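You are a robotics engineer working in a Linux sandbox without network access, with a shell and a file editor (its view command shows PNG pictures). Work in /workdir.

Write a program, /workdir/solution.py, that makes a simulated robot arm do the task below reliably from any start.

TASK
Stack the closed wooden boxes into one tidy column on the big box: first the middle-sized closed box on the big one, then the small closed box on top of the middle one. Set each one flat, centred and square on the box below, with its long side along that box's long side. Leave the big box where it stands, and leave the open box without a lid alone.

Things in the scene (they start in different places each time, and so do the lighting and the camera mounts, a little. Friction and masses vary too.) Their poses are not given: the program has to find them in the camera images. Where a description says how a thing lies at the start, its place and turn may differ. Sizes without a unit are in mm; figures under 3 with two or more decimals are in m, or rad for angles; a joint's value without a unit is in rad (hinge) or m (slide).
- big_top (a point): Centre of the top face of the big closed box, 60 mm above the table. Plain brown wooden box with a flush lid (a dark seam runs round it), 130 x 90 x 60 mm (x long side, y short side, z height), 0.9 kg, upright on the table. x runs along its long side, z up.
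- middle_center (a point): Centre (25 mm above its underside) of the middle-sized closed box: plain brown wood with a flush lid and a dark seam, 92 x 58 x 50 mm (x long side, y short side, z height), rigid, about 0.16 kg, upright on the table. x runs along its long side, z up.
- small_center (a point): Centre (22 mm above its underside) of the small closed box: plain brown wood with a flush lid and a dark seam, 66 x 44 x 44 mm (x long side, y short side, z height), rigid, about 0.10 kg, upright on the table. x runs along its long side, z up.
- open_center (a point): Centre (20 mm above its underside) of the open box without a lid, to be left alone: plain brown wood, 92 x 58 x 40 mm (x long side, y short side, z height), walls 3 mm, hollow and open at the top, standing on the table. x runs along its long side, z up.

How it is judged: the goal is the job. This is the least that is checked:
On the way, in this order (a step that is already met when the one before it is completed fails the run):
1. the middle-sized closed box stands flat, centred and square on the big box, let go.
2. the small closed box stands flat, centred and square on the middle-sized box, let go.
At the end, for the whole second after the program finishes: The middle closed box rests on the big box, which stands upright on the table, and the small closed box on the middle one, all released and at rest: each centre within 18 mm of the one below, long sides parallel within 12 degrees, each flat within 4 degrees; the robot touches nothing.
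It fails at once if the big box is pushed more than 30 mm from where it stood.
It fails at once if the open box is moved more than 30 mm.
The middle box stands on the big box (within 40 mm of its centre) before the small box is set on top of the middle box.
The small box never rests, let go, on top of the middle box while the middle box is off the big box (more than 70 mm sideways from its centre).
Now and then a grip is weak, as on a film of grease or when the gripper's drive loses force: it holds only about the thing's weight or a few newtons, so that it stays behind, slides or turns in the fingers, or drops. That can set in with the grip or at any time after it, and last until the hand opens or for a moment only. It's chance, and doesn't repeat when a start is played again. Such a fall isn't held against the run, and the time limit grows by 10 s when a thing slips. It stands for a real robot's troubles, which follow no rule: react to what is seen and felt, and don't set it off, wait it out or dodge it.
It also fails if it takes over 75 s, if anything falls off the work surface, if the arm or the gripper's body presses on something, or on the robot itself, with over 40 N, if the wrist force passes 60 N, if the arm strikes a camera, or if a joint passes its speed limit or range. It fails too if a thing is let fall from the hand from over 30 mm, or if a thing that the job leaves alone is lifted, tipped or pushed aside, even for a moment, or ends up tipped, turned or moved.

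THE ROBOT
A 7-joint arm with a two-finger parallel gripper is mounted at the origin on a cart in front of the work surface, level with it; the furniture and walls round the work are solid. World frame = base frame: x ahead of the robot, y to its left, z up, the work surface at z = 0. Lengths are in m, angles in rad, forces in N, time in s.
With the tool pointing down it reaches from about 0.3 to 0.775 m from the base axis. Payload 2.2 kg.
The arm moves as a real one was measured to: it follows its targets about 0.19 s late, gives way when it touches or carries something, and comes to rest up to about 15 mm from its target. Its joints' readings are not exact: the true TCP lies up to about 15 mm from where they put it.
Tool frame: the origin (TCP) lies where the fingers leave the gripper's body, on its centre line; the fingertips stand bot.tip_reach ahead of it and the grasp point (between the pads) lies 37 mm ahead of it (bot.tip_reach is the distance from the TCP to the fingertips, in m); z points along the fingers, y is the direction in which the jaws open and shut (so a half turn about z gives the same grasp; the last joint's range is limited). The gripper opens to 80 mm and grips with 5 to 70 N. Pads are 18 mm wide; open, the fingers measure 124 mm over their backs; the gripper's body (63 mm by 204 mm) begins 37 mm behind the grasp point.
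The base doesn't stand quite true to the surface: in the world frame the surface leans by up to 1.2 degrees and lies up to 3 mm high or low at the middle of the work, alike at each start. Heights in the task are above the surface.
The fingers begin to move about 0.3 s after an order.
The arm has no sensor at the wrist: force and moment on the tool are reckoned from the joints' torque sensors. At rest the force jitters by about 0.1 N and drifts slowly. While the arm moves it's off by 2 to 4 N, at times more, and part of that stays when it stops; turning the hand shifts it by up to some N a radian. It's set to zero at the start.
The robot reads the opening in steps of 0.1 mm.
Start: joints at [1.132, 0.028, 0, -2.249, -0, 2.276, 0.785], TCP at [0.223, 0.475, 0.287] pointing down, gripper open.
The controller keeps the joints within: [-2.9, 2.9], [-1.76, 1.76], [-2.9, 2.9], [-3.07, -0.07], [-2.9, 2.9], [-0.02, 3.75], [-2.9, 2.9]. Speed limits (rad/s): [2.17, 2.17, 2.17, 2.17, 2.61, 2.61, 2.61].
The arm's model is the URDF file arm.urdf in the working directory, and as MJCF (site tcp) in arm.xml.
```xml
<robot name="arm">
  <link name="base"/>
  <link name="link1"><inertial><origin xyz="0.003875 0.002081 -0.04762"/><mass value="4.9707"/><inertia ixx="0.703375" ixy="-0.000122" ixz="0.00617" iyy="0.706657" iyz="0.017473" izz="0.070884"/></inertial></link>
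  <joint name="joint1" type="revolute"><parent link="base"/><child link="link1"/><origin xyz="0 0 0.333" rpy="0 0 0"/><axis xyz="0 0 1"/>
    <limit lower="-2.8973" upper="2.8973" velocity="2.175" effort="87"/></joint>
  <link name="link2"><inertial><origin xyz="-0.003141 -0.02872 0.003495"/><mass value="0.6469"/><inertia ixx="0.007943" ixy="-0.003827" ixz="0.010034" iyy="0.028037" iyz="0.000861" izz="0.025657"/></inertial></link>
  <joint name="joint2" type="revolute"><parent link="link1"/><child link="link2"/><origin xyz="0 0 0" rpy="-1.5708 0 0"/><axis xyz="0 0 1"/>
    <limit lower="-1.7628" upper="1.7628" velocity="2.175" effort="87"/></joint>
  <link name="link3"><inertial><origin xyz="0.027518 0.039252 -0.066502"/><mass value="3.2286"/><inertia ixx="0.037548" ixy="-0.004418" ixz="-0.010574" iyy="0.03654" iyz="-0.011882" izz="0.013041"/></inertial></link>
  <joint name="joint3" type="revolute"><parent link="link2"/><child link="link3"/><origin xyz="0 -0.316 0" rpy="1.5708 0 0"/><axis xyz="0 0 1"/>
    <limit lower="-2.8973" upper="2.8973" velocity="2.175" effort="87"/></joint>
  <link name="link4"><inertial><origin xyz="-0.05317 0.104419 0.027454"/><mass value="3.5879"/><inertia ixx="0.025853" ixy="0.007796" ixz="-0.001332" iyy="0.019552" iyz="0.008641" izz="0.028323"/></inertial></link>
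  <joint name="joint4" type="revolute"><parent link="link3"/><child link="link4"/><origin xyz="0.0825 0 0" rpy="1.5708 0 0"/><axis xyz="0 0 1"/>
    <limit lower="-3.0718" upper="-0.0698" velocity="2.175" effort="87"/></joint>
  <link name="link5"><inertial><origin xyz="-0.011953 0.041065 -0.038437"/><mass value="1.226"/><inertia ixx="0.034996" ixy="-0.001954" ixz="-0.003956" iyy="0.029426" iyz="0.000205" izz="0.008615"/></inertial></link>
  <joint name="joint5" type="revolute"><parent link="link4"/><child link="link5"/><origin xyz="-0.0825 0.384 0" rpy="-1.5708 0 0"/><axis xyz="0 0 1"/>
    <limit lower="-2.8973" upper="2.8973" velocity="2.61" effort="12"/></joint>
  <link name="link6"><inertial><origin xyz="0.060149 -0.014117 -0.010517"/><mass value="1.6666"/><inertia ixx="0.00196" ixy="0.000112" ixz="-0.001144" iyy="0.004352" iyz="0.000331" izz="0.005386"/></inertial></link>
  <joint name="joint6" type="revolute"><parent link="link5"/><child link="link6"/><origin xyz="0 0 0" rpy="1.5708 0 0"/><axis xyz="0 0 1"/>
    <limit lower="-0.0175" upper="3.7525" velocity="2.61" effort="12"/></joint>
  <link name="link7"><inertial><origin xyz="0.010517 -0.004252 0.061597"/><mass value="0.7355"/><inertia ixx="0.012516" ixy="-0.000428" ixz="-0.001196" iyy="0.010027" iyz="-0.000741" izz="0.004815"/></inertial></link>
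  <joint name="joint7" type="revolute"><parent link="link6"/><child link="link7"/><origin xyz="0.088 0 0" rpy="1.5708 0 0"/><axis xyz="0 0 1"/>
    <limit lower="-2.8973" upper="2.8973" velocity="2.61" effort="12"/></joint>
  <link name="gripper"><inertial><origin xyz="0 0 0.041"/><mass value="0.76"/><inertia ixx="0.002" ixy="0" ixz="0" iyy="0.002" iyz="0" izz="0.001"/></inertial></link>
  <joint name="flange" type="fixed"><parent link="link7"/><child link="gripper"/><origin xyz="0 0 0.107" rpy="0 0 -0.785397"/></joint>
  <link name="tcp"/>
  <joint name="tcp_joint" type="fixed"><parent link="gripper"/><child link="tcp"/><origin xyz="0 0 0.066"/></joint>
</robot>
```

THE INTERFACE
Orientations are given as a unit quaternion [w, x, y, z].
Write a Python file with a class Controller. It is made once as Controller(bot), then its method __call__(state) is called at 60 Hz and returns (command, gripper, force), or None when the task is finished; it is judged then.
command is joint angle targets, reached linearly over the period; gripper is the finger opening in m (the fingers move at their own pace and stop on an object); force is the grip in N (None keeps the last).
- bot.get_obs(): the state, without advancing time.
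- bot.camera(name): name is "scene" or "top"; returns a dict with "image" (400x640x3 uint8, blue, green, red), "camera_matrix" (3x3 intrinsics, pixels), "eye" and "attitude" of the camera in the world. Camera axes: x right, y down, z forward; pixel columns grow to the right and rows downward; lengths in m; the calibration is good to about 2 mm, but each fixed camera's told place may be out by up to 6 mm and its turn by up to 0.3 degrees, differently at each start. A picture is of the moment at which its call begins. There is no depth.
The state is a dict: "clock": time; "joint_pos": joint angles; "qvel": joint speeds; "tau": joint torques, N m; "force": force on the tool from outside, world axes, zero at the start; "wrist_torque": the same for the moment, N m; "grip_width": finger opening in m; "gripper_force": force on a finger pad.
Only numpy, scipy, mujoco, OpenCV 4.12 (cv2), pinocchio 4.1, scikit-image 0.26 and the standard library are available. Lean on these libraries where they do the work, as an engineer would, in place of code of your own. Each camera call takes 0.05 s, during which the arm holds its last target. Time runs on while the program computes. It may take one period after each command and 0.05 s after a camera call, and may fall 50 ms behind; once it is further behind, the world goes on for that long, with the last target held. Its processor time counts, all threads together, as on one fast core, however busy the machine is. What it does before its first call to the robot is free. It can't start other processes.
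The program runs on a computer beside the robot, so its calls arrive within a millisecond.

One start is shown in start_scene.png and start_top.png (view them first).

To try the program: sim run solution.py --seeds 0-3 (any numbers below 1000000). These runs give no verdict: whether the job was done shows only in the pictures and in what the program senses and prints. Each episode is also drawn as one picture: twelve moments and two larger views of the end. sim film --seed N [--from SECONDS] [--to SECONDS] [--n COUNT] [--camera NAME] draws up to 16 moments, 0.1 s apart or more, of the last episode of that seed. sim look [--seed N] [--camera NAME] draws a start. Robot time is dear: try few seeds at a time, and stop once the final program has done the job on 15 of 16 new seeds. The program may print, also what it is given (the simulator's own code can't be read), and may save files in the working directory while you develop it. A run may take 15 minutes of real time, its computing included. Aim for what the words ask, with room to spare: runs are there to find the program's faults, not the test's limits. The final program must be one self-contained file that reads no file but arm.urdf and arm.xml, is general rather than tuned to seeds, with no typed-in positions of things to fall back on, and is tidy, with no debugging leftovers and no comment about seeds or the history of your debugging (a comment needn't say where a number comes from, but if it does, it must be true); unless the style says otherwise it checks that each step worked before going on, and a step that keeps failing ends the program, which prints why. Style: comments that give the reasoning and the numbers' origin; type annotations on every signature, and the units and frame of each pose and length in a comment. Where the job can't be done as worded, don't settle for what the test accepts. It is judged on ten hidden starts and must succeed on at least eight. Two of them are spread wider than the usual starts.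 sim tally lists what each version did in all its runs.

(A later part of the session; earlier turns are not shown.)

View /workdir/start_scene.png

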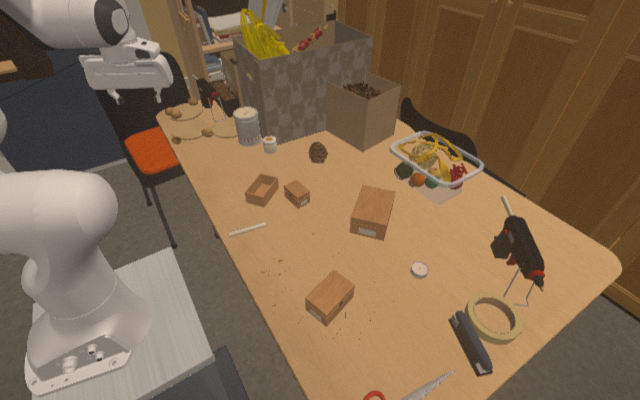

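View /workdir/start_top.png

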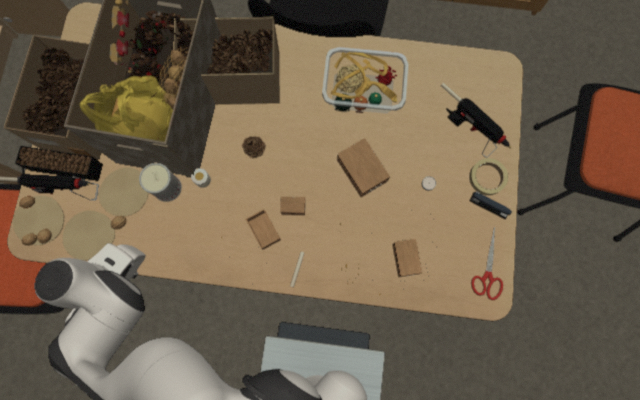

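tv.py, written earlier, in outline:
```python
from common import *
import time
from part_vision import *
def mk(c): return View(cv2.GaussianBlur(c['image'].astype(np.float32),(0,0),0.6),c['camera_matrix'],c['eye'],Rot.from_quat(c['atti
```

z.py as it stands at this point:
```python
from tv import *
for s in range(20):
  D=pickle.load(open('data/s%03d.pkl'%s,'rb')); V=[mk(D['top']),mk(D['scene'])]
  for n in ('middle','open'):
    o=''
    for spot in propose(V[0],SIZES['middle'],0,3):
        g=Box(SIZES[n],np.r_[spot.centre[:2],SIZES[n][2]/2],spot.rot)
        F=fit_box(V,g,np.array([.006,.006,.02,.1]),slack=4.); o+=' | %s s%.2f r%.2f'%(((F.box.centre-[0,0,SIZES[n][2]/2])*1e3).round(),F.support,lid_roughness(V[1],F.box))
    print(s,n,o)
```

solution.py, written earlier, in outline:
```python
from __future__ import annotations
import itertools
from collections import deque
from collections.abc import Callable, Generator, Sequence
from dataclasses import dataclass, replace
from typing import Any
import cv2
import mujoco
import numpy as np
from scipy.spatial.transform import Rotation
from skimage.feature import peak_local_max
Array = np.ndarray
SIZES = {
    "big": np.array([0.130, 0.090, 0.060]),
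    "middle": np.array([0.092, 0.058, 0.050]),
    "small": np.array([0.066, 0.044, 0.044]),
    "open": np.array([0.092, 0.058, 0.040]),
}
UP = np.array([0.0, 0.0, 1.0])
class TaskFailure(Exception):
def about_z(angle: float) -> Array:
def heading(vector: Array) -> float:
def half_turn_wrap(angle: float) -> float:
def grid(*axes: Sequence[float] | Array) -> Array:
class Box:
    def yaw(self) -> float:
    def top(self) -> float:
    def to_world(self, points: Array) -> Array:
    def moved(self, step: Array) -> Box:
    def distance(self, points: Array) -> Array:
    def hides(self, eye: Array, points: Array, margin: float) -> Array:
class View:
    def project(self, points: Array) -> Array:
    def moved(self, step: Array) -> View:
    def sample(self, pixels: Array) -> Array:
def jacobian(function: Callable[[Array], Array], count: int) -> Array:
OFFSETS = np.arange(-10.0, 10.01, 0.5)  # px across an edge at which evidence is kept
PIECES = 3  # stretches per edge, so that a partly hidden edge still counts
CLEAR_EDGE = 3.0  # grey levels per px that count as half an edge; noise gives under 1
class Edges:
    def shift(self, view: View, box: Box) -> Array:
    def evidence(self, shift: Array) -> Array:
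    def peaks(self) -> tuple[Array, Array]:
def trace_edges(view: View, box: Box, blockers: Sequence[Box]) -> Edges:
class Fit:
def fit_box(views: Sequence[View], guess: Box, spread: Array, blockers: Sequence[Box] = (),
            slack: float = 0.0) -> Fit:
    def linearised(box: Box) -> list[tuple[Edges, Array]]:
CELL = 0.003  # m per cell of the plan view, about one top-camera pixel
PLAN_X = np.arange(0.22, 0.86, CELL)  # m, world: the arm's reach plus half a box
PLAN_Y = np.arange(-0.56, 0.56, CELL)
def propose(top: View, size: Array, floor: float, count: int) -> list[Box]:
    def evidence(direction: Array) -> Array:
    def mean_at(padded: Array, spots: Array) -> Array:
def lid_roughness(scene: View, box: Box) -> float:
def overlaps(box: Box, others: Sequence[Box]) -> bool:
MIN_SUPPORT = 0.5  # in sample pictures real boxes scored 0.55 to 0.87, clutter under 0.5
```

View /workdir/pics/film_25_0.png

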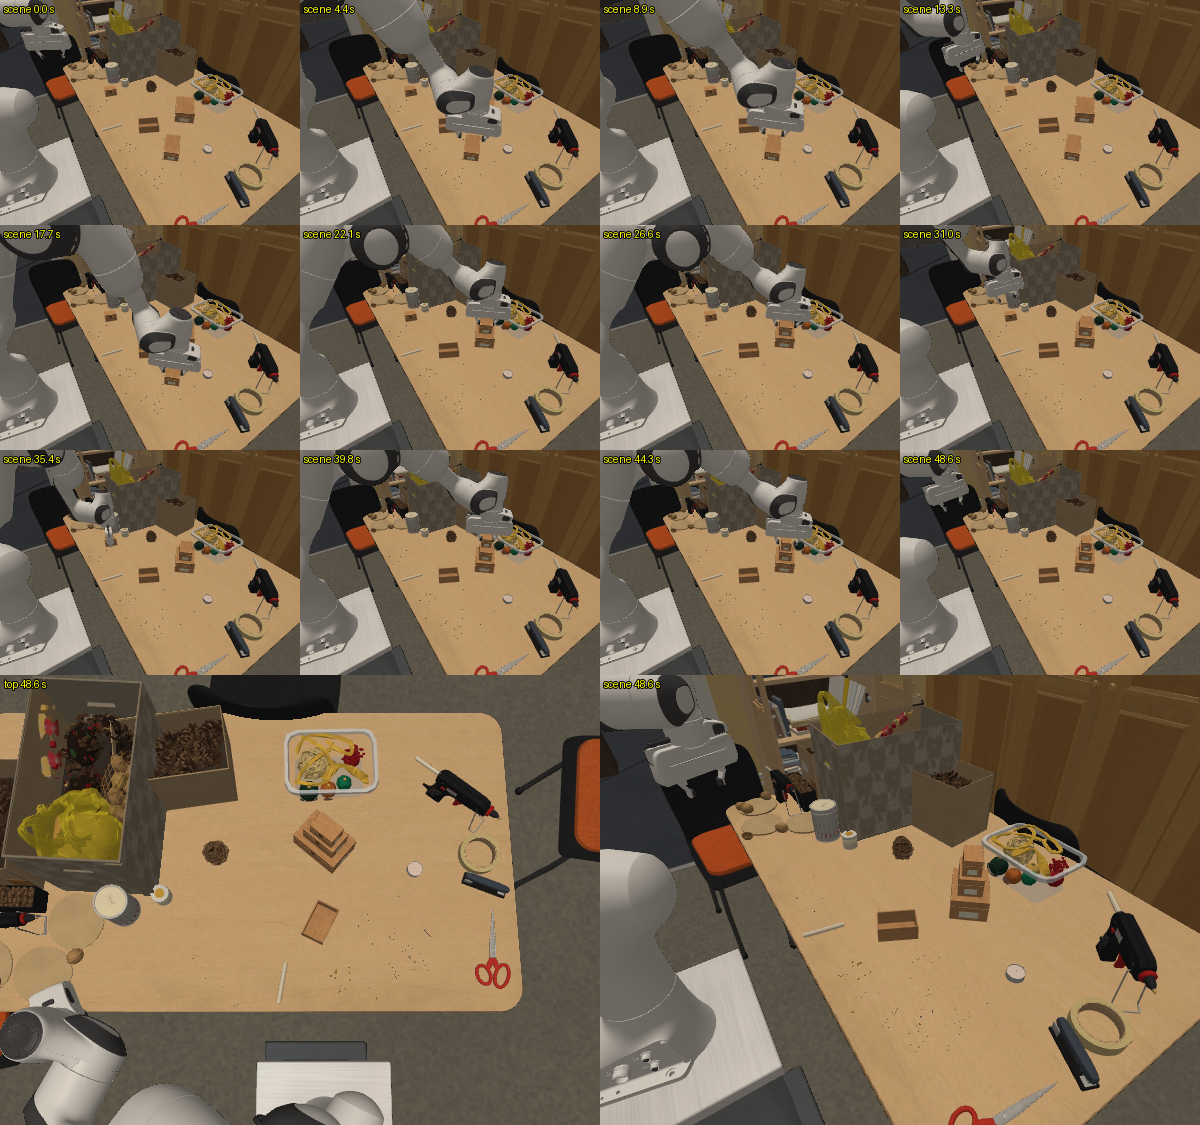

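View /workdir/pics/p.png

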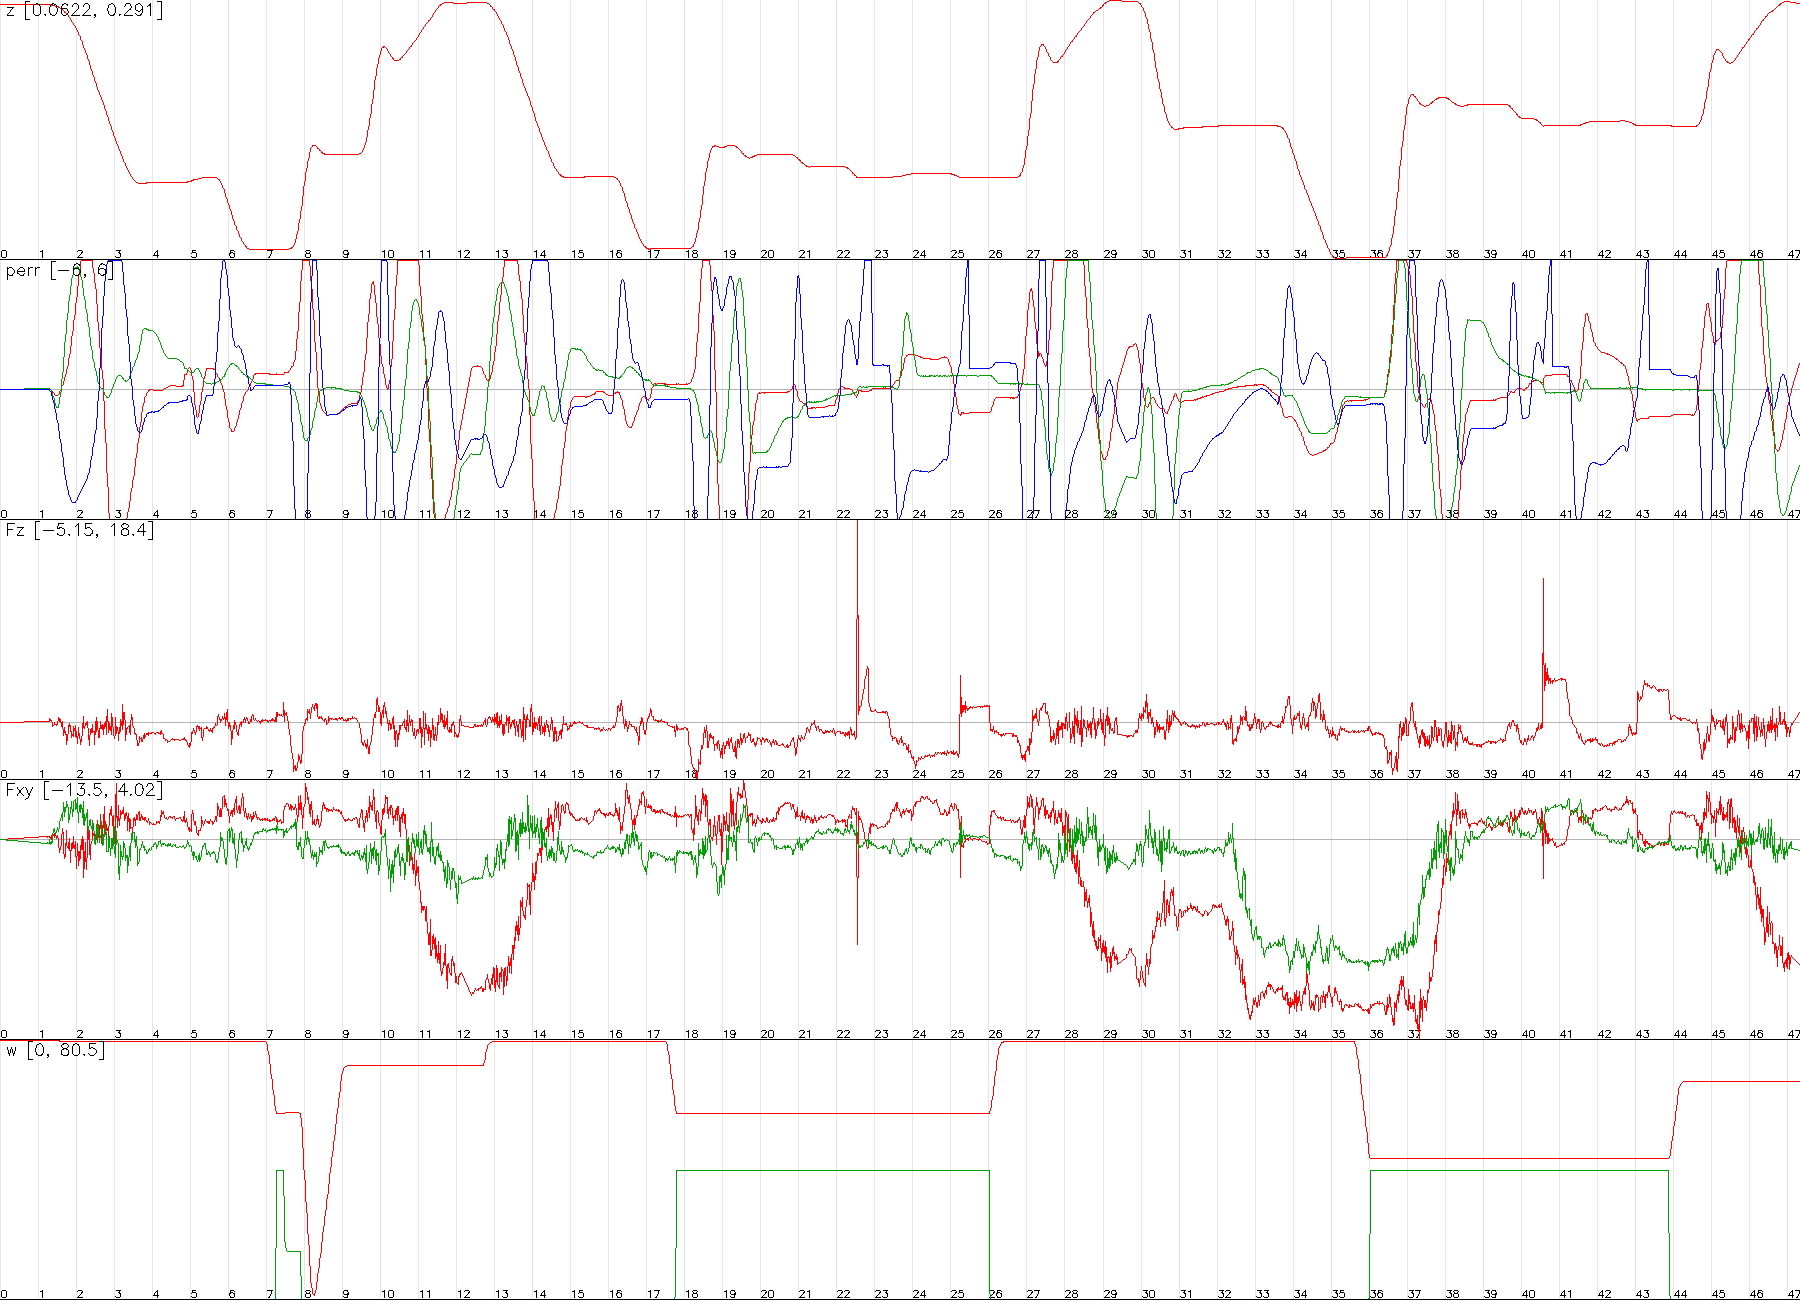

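```bash
cd /workdir; cat solution.py > exp2.py; cat >> exp2.py <<'E'

import pickle
_B=Controller
class Controller(_B):
    def shot(s,kind):
        s.rec.append((kind,s.bot.get_obs(),s.look('top',1),s.look('scene',1)))
    def tilt(s,p,yaw,a0,a1):
        for u in np.linspace(0,1,75):
            u=u**3*(10-15*u+6*u*u)
            s.wanted=s.arm.solve(s.wanted,p,about_z(yaw)@Rotation.from_euler('y',a0+(a1-a0)*u).as_matrix()@DOWN); yield
        yield from s.wait(.5)
    def run(s):
        s.wanted=s.state['joint_pos'].copy(); s.rec=[]; s.first_survey(); yield
        for p in ([.42,.22,.12],[.62,0,.13],[.45,-.22,.12]):
            p=np.array(p); y=heading(p-s.eye)
            yield from s.move((p,y)); yield from s.wait(.6); s.shot('down')
            yield from s.tilt(p,y,0,.6); s.shot('tilt')
            yield from s.tilt(p,y,.6,0); s.shot('down')
        pickle.dump([(k,st,[(v.image,v.matrix,v.eye,v.rot) for v in V]) for k,st,*V in s.rec],open('data/e2_%d.pkl'%(s.eye[0]*1e5),'wb'))
E
sim run exp2.py --seeds 2-4 | grep -v box
cat > z.py <<'E'
from tv import *
import solution as S
A=S.Arm(); z=np.zeros(10); rows=[]
for f in sorted(glob.glob('data/e2_*')):
    row=[]
    for k,st,V in pickle.load(open(f,'rb')):
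        V=[S.View(*v) for v in V]; q=st['joint_pos']; pads=A.pads(q,st['grip_width'],z); cap=A.cap(q,z); o=''
        for M in (pads,cap):
            R=[S.locate_dark(v,M) for v in V]; c=np.vstack(M).mean(0)
            J=np.vstack([S.jacobian(lambda s:v.project(c+s),3) for v in V]); x=np.linalg.lstsq(J,np.r_[R[0][0],R[1][0]])[0]
            o+=' | %s %.2f %s %.2f -> %s'%(R[0][0],R[0][1],R[1][0],R[1][1],(x*1e3).round(1))
        print(k,A.pose(q)[0],o)
        if k=='tilt': row+=[crop(v,[],np.vstack(pads).mean(0),4,260) for v in V]
    rows.append(np.hstack(row)); print()
cv2.imwrite('pics/z.png',np.vstack(rows))
E
python3 z.py
```

View /workdir/pics/z.png

```text
seed 2: ran (20.07 s, 1.68 s of it while the program computed)
  peaks (forces smoothed over 0.04 s; joint_speed as a share of its limit): {'wrist_N': 2.1, 'joint_speed': 0.47}
  printed:
seed 3: ran (19.83 s, 1.45 s of it while the program computed)
  peaks (forces smoothed over 0.04 s; joint_speed as a share of its limit): {'wrist_N': 2.1, 'joint_speed': 0.47}
  printed:
seed 4: ran (19.73 s, 1.35 s of it while the program computed)
  peaks (forces smoothed over 0.04 s; joint_speed as a share of its limit): {'wrist_N': 2.09, 'joint_speed': 0.47}
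  printed:
seed 2 drawn, picture: /workdir/pics/film_28_2.png
seed 3 drawn, picture: /workdir/pics/film_28_3.png
seed 4 drawn, picture: /workdir/pics/film_28_4.png
3 run
down [0.42 0.22 0.12]  | [7.8 7.2] 0.37 [-1.8  2. ] 0.77 -> [-17.3 -22.3  11.3] | [-1.  -0.6] 0.79 [1.4 1.6] 0.49 -> [ 2.7  2.7 -4.6]
tilt [0.42 0.22 0.12]  | [-1.4  3. ] 0.36 [-2.6  2.2] 0.83 -> [-6.6  4.6 -7.6] | [-1.  -2.8] 0.53 [-1.  -7.6] 0.42 -> [ 0.6 -3.7 20.2]
down [0.42 0.22 0.12]  | [8.  7.8] 0.37 [-1.8  1.8] 0.75 -> [-18.4 -23.1  12.5] | [-0.8 -0.6] 0.79 [0.2 2.2] 0.45 -> [ 1.5  2.7 -5.3]
down [0.62 0.   0.13]  | [13.8  1.2] 0.36 [-3.2  1.8] 0.78 -> [-22.4 -29.7  25.6] | [-0.8  0.4] 0.87 [6.8 4.2] 0.41 -> [  9.1  -2.5 -10.1]
tilt [0.62 0.   0.13]  | [-3.4  3.2] 0.40 [-4.  2.] 0.85 -> [ -5.2   8.7 -10.1] | [-1.2 -0.4] 0.57 [-11.6  10.4] 0.36 -> [ -0.8  12.  -24.1]
down [0.62 0.   0.13]  | [14.   2.8] 0.35 [-3.2  2. ] 0.79 -> [-25.5 -30.9  26.3] | [-1.   0.4] 0.86 [6.2 4.2] 0.40 -> [  8.8  -1.9 -10.1]
down [ 0.45 -0.22  0.12]  | [-5.2  8.6] 0.26 [-4.2  0.2] 0.67 -> [-10.8   8.6  -5.6] | [-1.4  0.6] 0.90 [3.4 7.2] 0.43 -> [  4.3  -2.1 -11.8]
tilt [ 0.45 -0.22  0.12]  | [-4.4  2. ] 0.33 [-5.2  1. ] 0.81 -> [ -3.7   9.6 -11.3] | [-1.2  0.2] 0.73 [-2. -4.] 0.26 -> [-2.7  3.7  7. ]
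down [ 0.45 -0.22  0.12]  | [-6.   8.4] 0.26 [-4.4  0.4] 0.66 -> [-9.8 10.  -8.5] | [-1.2  0.6] 0.90 [3.8 7.4] 0.44 -> [  4.5  -2.7 -11.9]

down [0.42 0.22 0.12]  | [-12.4 -10.6] 0.35 [-2.2  3. ] 0.77 -> [ 20.3  39.6 -37.1] | [0.6 0. ] 0.84 [2.4 2.4] 0.59 -> [ 2.6 -0.6 -5.6]
tilt [0.42 0.22 0.12]  | [0.2 3.4] 0.59 [-3.   3.2] 0.85 -> [-8.4  0.6 -8.1] | [ 0.2 -0.8] 0.55 [-0.4 -7.4] 0.36 -> [-2.1 -6.9 20.8]
down [0.42 0.22 0.12]  | [ -4.6 -14.4] 0.37 [-2.   3.4] 0.77 -> [ 22.   19.6 -24.5] | [0.6 0. ] 0.83 [1.2 2.4] 0.53 -> [ 1.4 -0.4 -5.2]
down [0.62 0.   0.13]  | [15.  3.] 0.36 [-3.   2.6] 0.78 -> [-25.6 -33.1  26.6] | [0. 1.] 0.86 [4.8 4.2] 0.42 -> [ 5.6 -3.1 -8.8]
tilt [0.62 0.   0.13]  | [-2.6  3.6] 0.40 [-4.   2.8] 0.87 -> [ -6.2   6.4 -11.3] | [-0.2  0. ] 0.59 [-12.6  11.2] 0.37 -> [ -1.8  10.4 -26.4]
down [0.62 0.   0.13]  | [14.6  2.6] 0.35 [-3.   2.6] 0.79 -> [-24.4 -31.9  25.4] | [0. 1.] 0.87 [6.  4.6] 0.42 -> [ 7.  -3.8 -9.7]
down [ 0.45 -0.22  0.12]  | [-4.  10.4] 0.23 [-3.4  1.4] 0.71 -> [-13.4   4.6  -4. ] | [-0.6  0.8] 0.86 [3.8 7. ] 0.42 -> [  3.7  -3.6 -10.5]
tilt [ 0.45 -0.22  0.12]  | [-3.4  2.6] 0.34 [-4.4  2. ] 0.83 -> [ -4.5   6.4 -11.4] | [-0.2  0.4] 0.74 [ 1.4 -3. ] 0.29 -> [-0.3 -0.1  5.8]
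down [ 0.45 -0.22  0.12]  | [-4.  10.8] 0.21 [-3.6  1.4] 0.70 -> [-14.1   4.6  -3.4] | [-0.6  0.8] 0.85 [3.4 7. ] 0.40 -> [  3.4  -3.4 -10.4]

down [0.42 0.22 0.12]  | [ -5.8 -13.6] 0.38 [-2.8  3. ] 0.73 -> [ 19.7  20.  -22.4] | [0.2 1.2] 0.83 [-0.4  0.8] 0.57 -> [-1.7 -0.2 -1.4]
tilt [0.42 0.22 0.12]  | [-0.4  4.4] 0.58 [-3.8  3.2] 0.80 -> [-10.4   2.6  -8.1] | [-0.2  0. ] 0.57 [ -4.6 -10.2] 0.30 -> [-7.9 -8.4 29.3]
down [0.42 0.22 0.12]  | [-13.4  -8.8] 0.37 [-2.8  3. ] 0.70 -> [ 17.9  39.8 -36.9] | [0.2 1.2] 0.83 [-0.6  1. ] 0.58 -> [-1.9 -0.1 -1.7]
down [0.62 0.   0.13]  | [15.  2.] 0.32 [-4.  3.] 0.71 -> [-26.4 -31.5  26.7] | [-0.4  2.8] 0.87 [5.4 5. ] 0.39 -> [  4.5  -3.2 -10.6]
tilt [0.62 0.   0.13]  | [-3.  5.] 0.42 [-5.   3.4] 0.80 -> [ -8.6   7.9 -12.9] | [-0.2  1.6] 0.59 [-12.8  13.8] 0.33 -> [ -3.   10.5 -30.7]
down [0.62 0.   0.13]  | [15.  3.] 0.33 [-4.  3.] 0.70 -> [-28.2 -31.8  27.2] | [-0.4  2.8] 0.86 [4.4 4.6] 0.40 -> [ 3.3 -2.7 -9.6]
down [ 0.45 -0.22  0.12]  | [-3.4 12.4] 0.27 [-5.2  1. ] 0.58 -> [-17.9   5.8  -0.3] | [-1.2  2.8] 0.86 [2.6 7.6] 0.46 -> [  1.2  -2.9 -11.3]
tilt [ 0.45 -0.22  0.12]  | [-3.6  4.2] 0.32 [-6.2  1.8] 0.73 -> [-8.1  7.9 -9.6] | [-0.6  2.4] 0.74 [-2.  -2.8] 0.27 -> [-5.5  1.8  6. ]
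down [ 0.45 -0.22  0.12]  | [-3.6 12. ] 0.26 [-5.2  1.4] 0.58 -> [-17.    5.9  -2.3] | [-1.4  2.8] 0.87 [1.4 7.6] 0.46 -> [  0.4  -2.1 -11.4]
```

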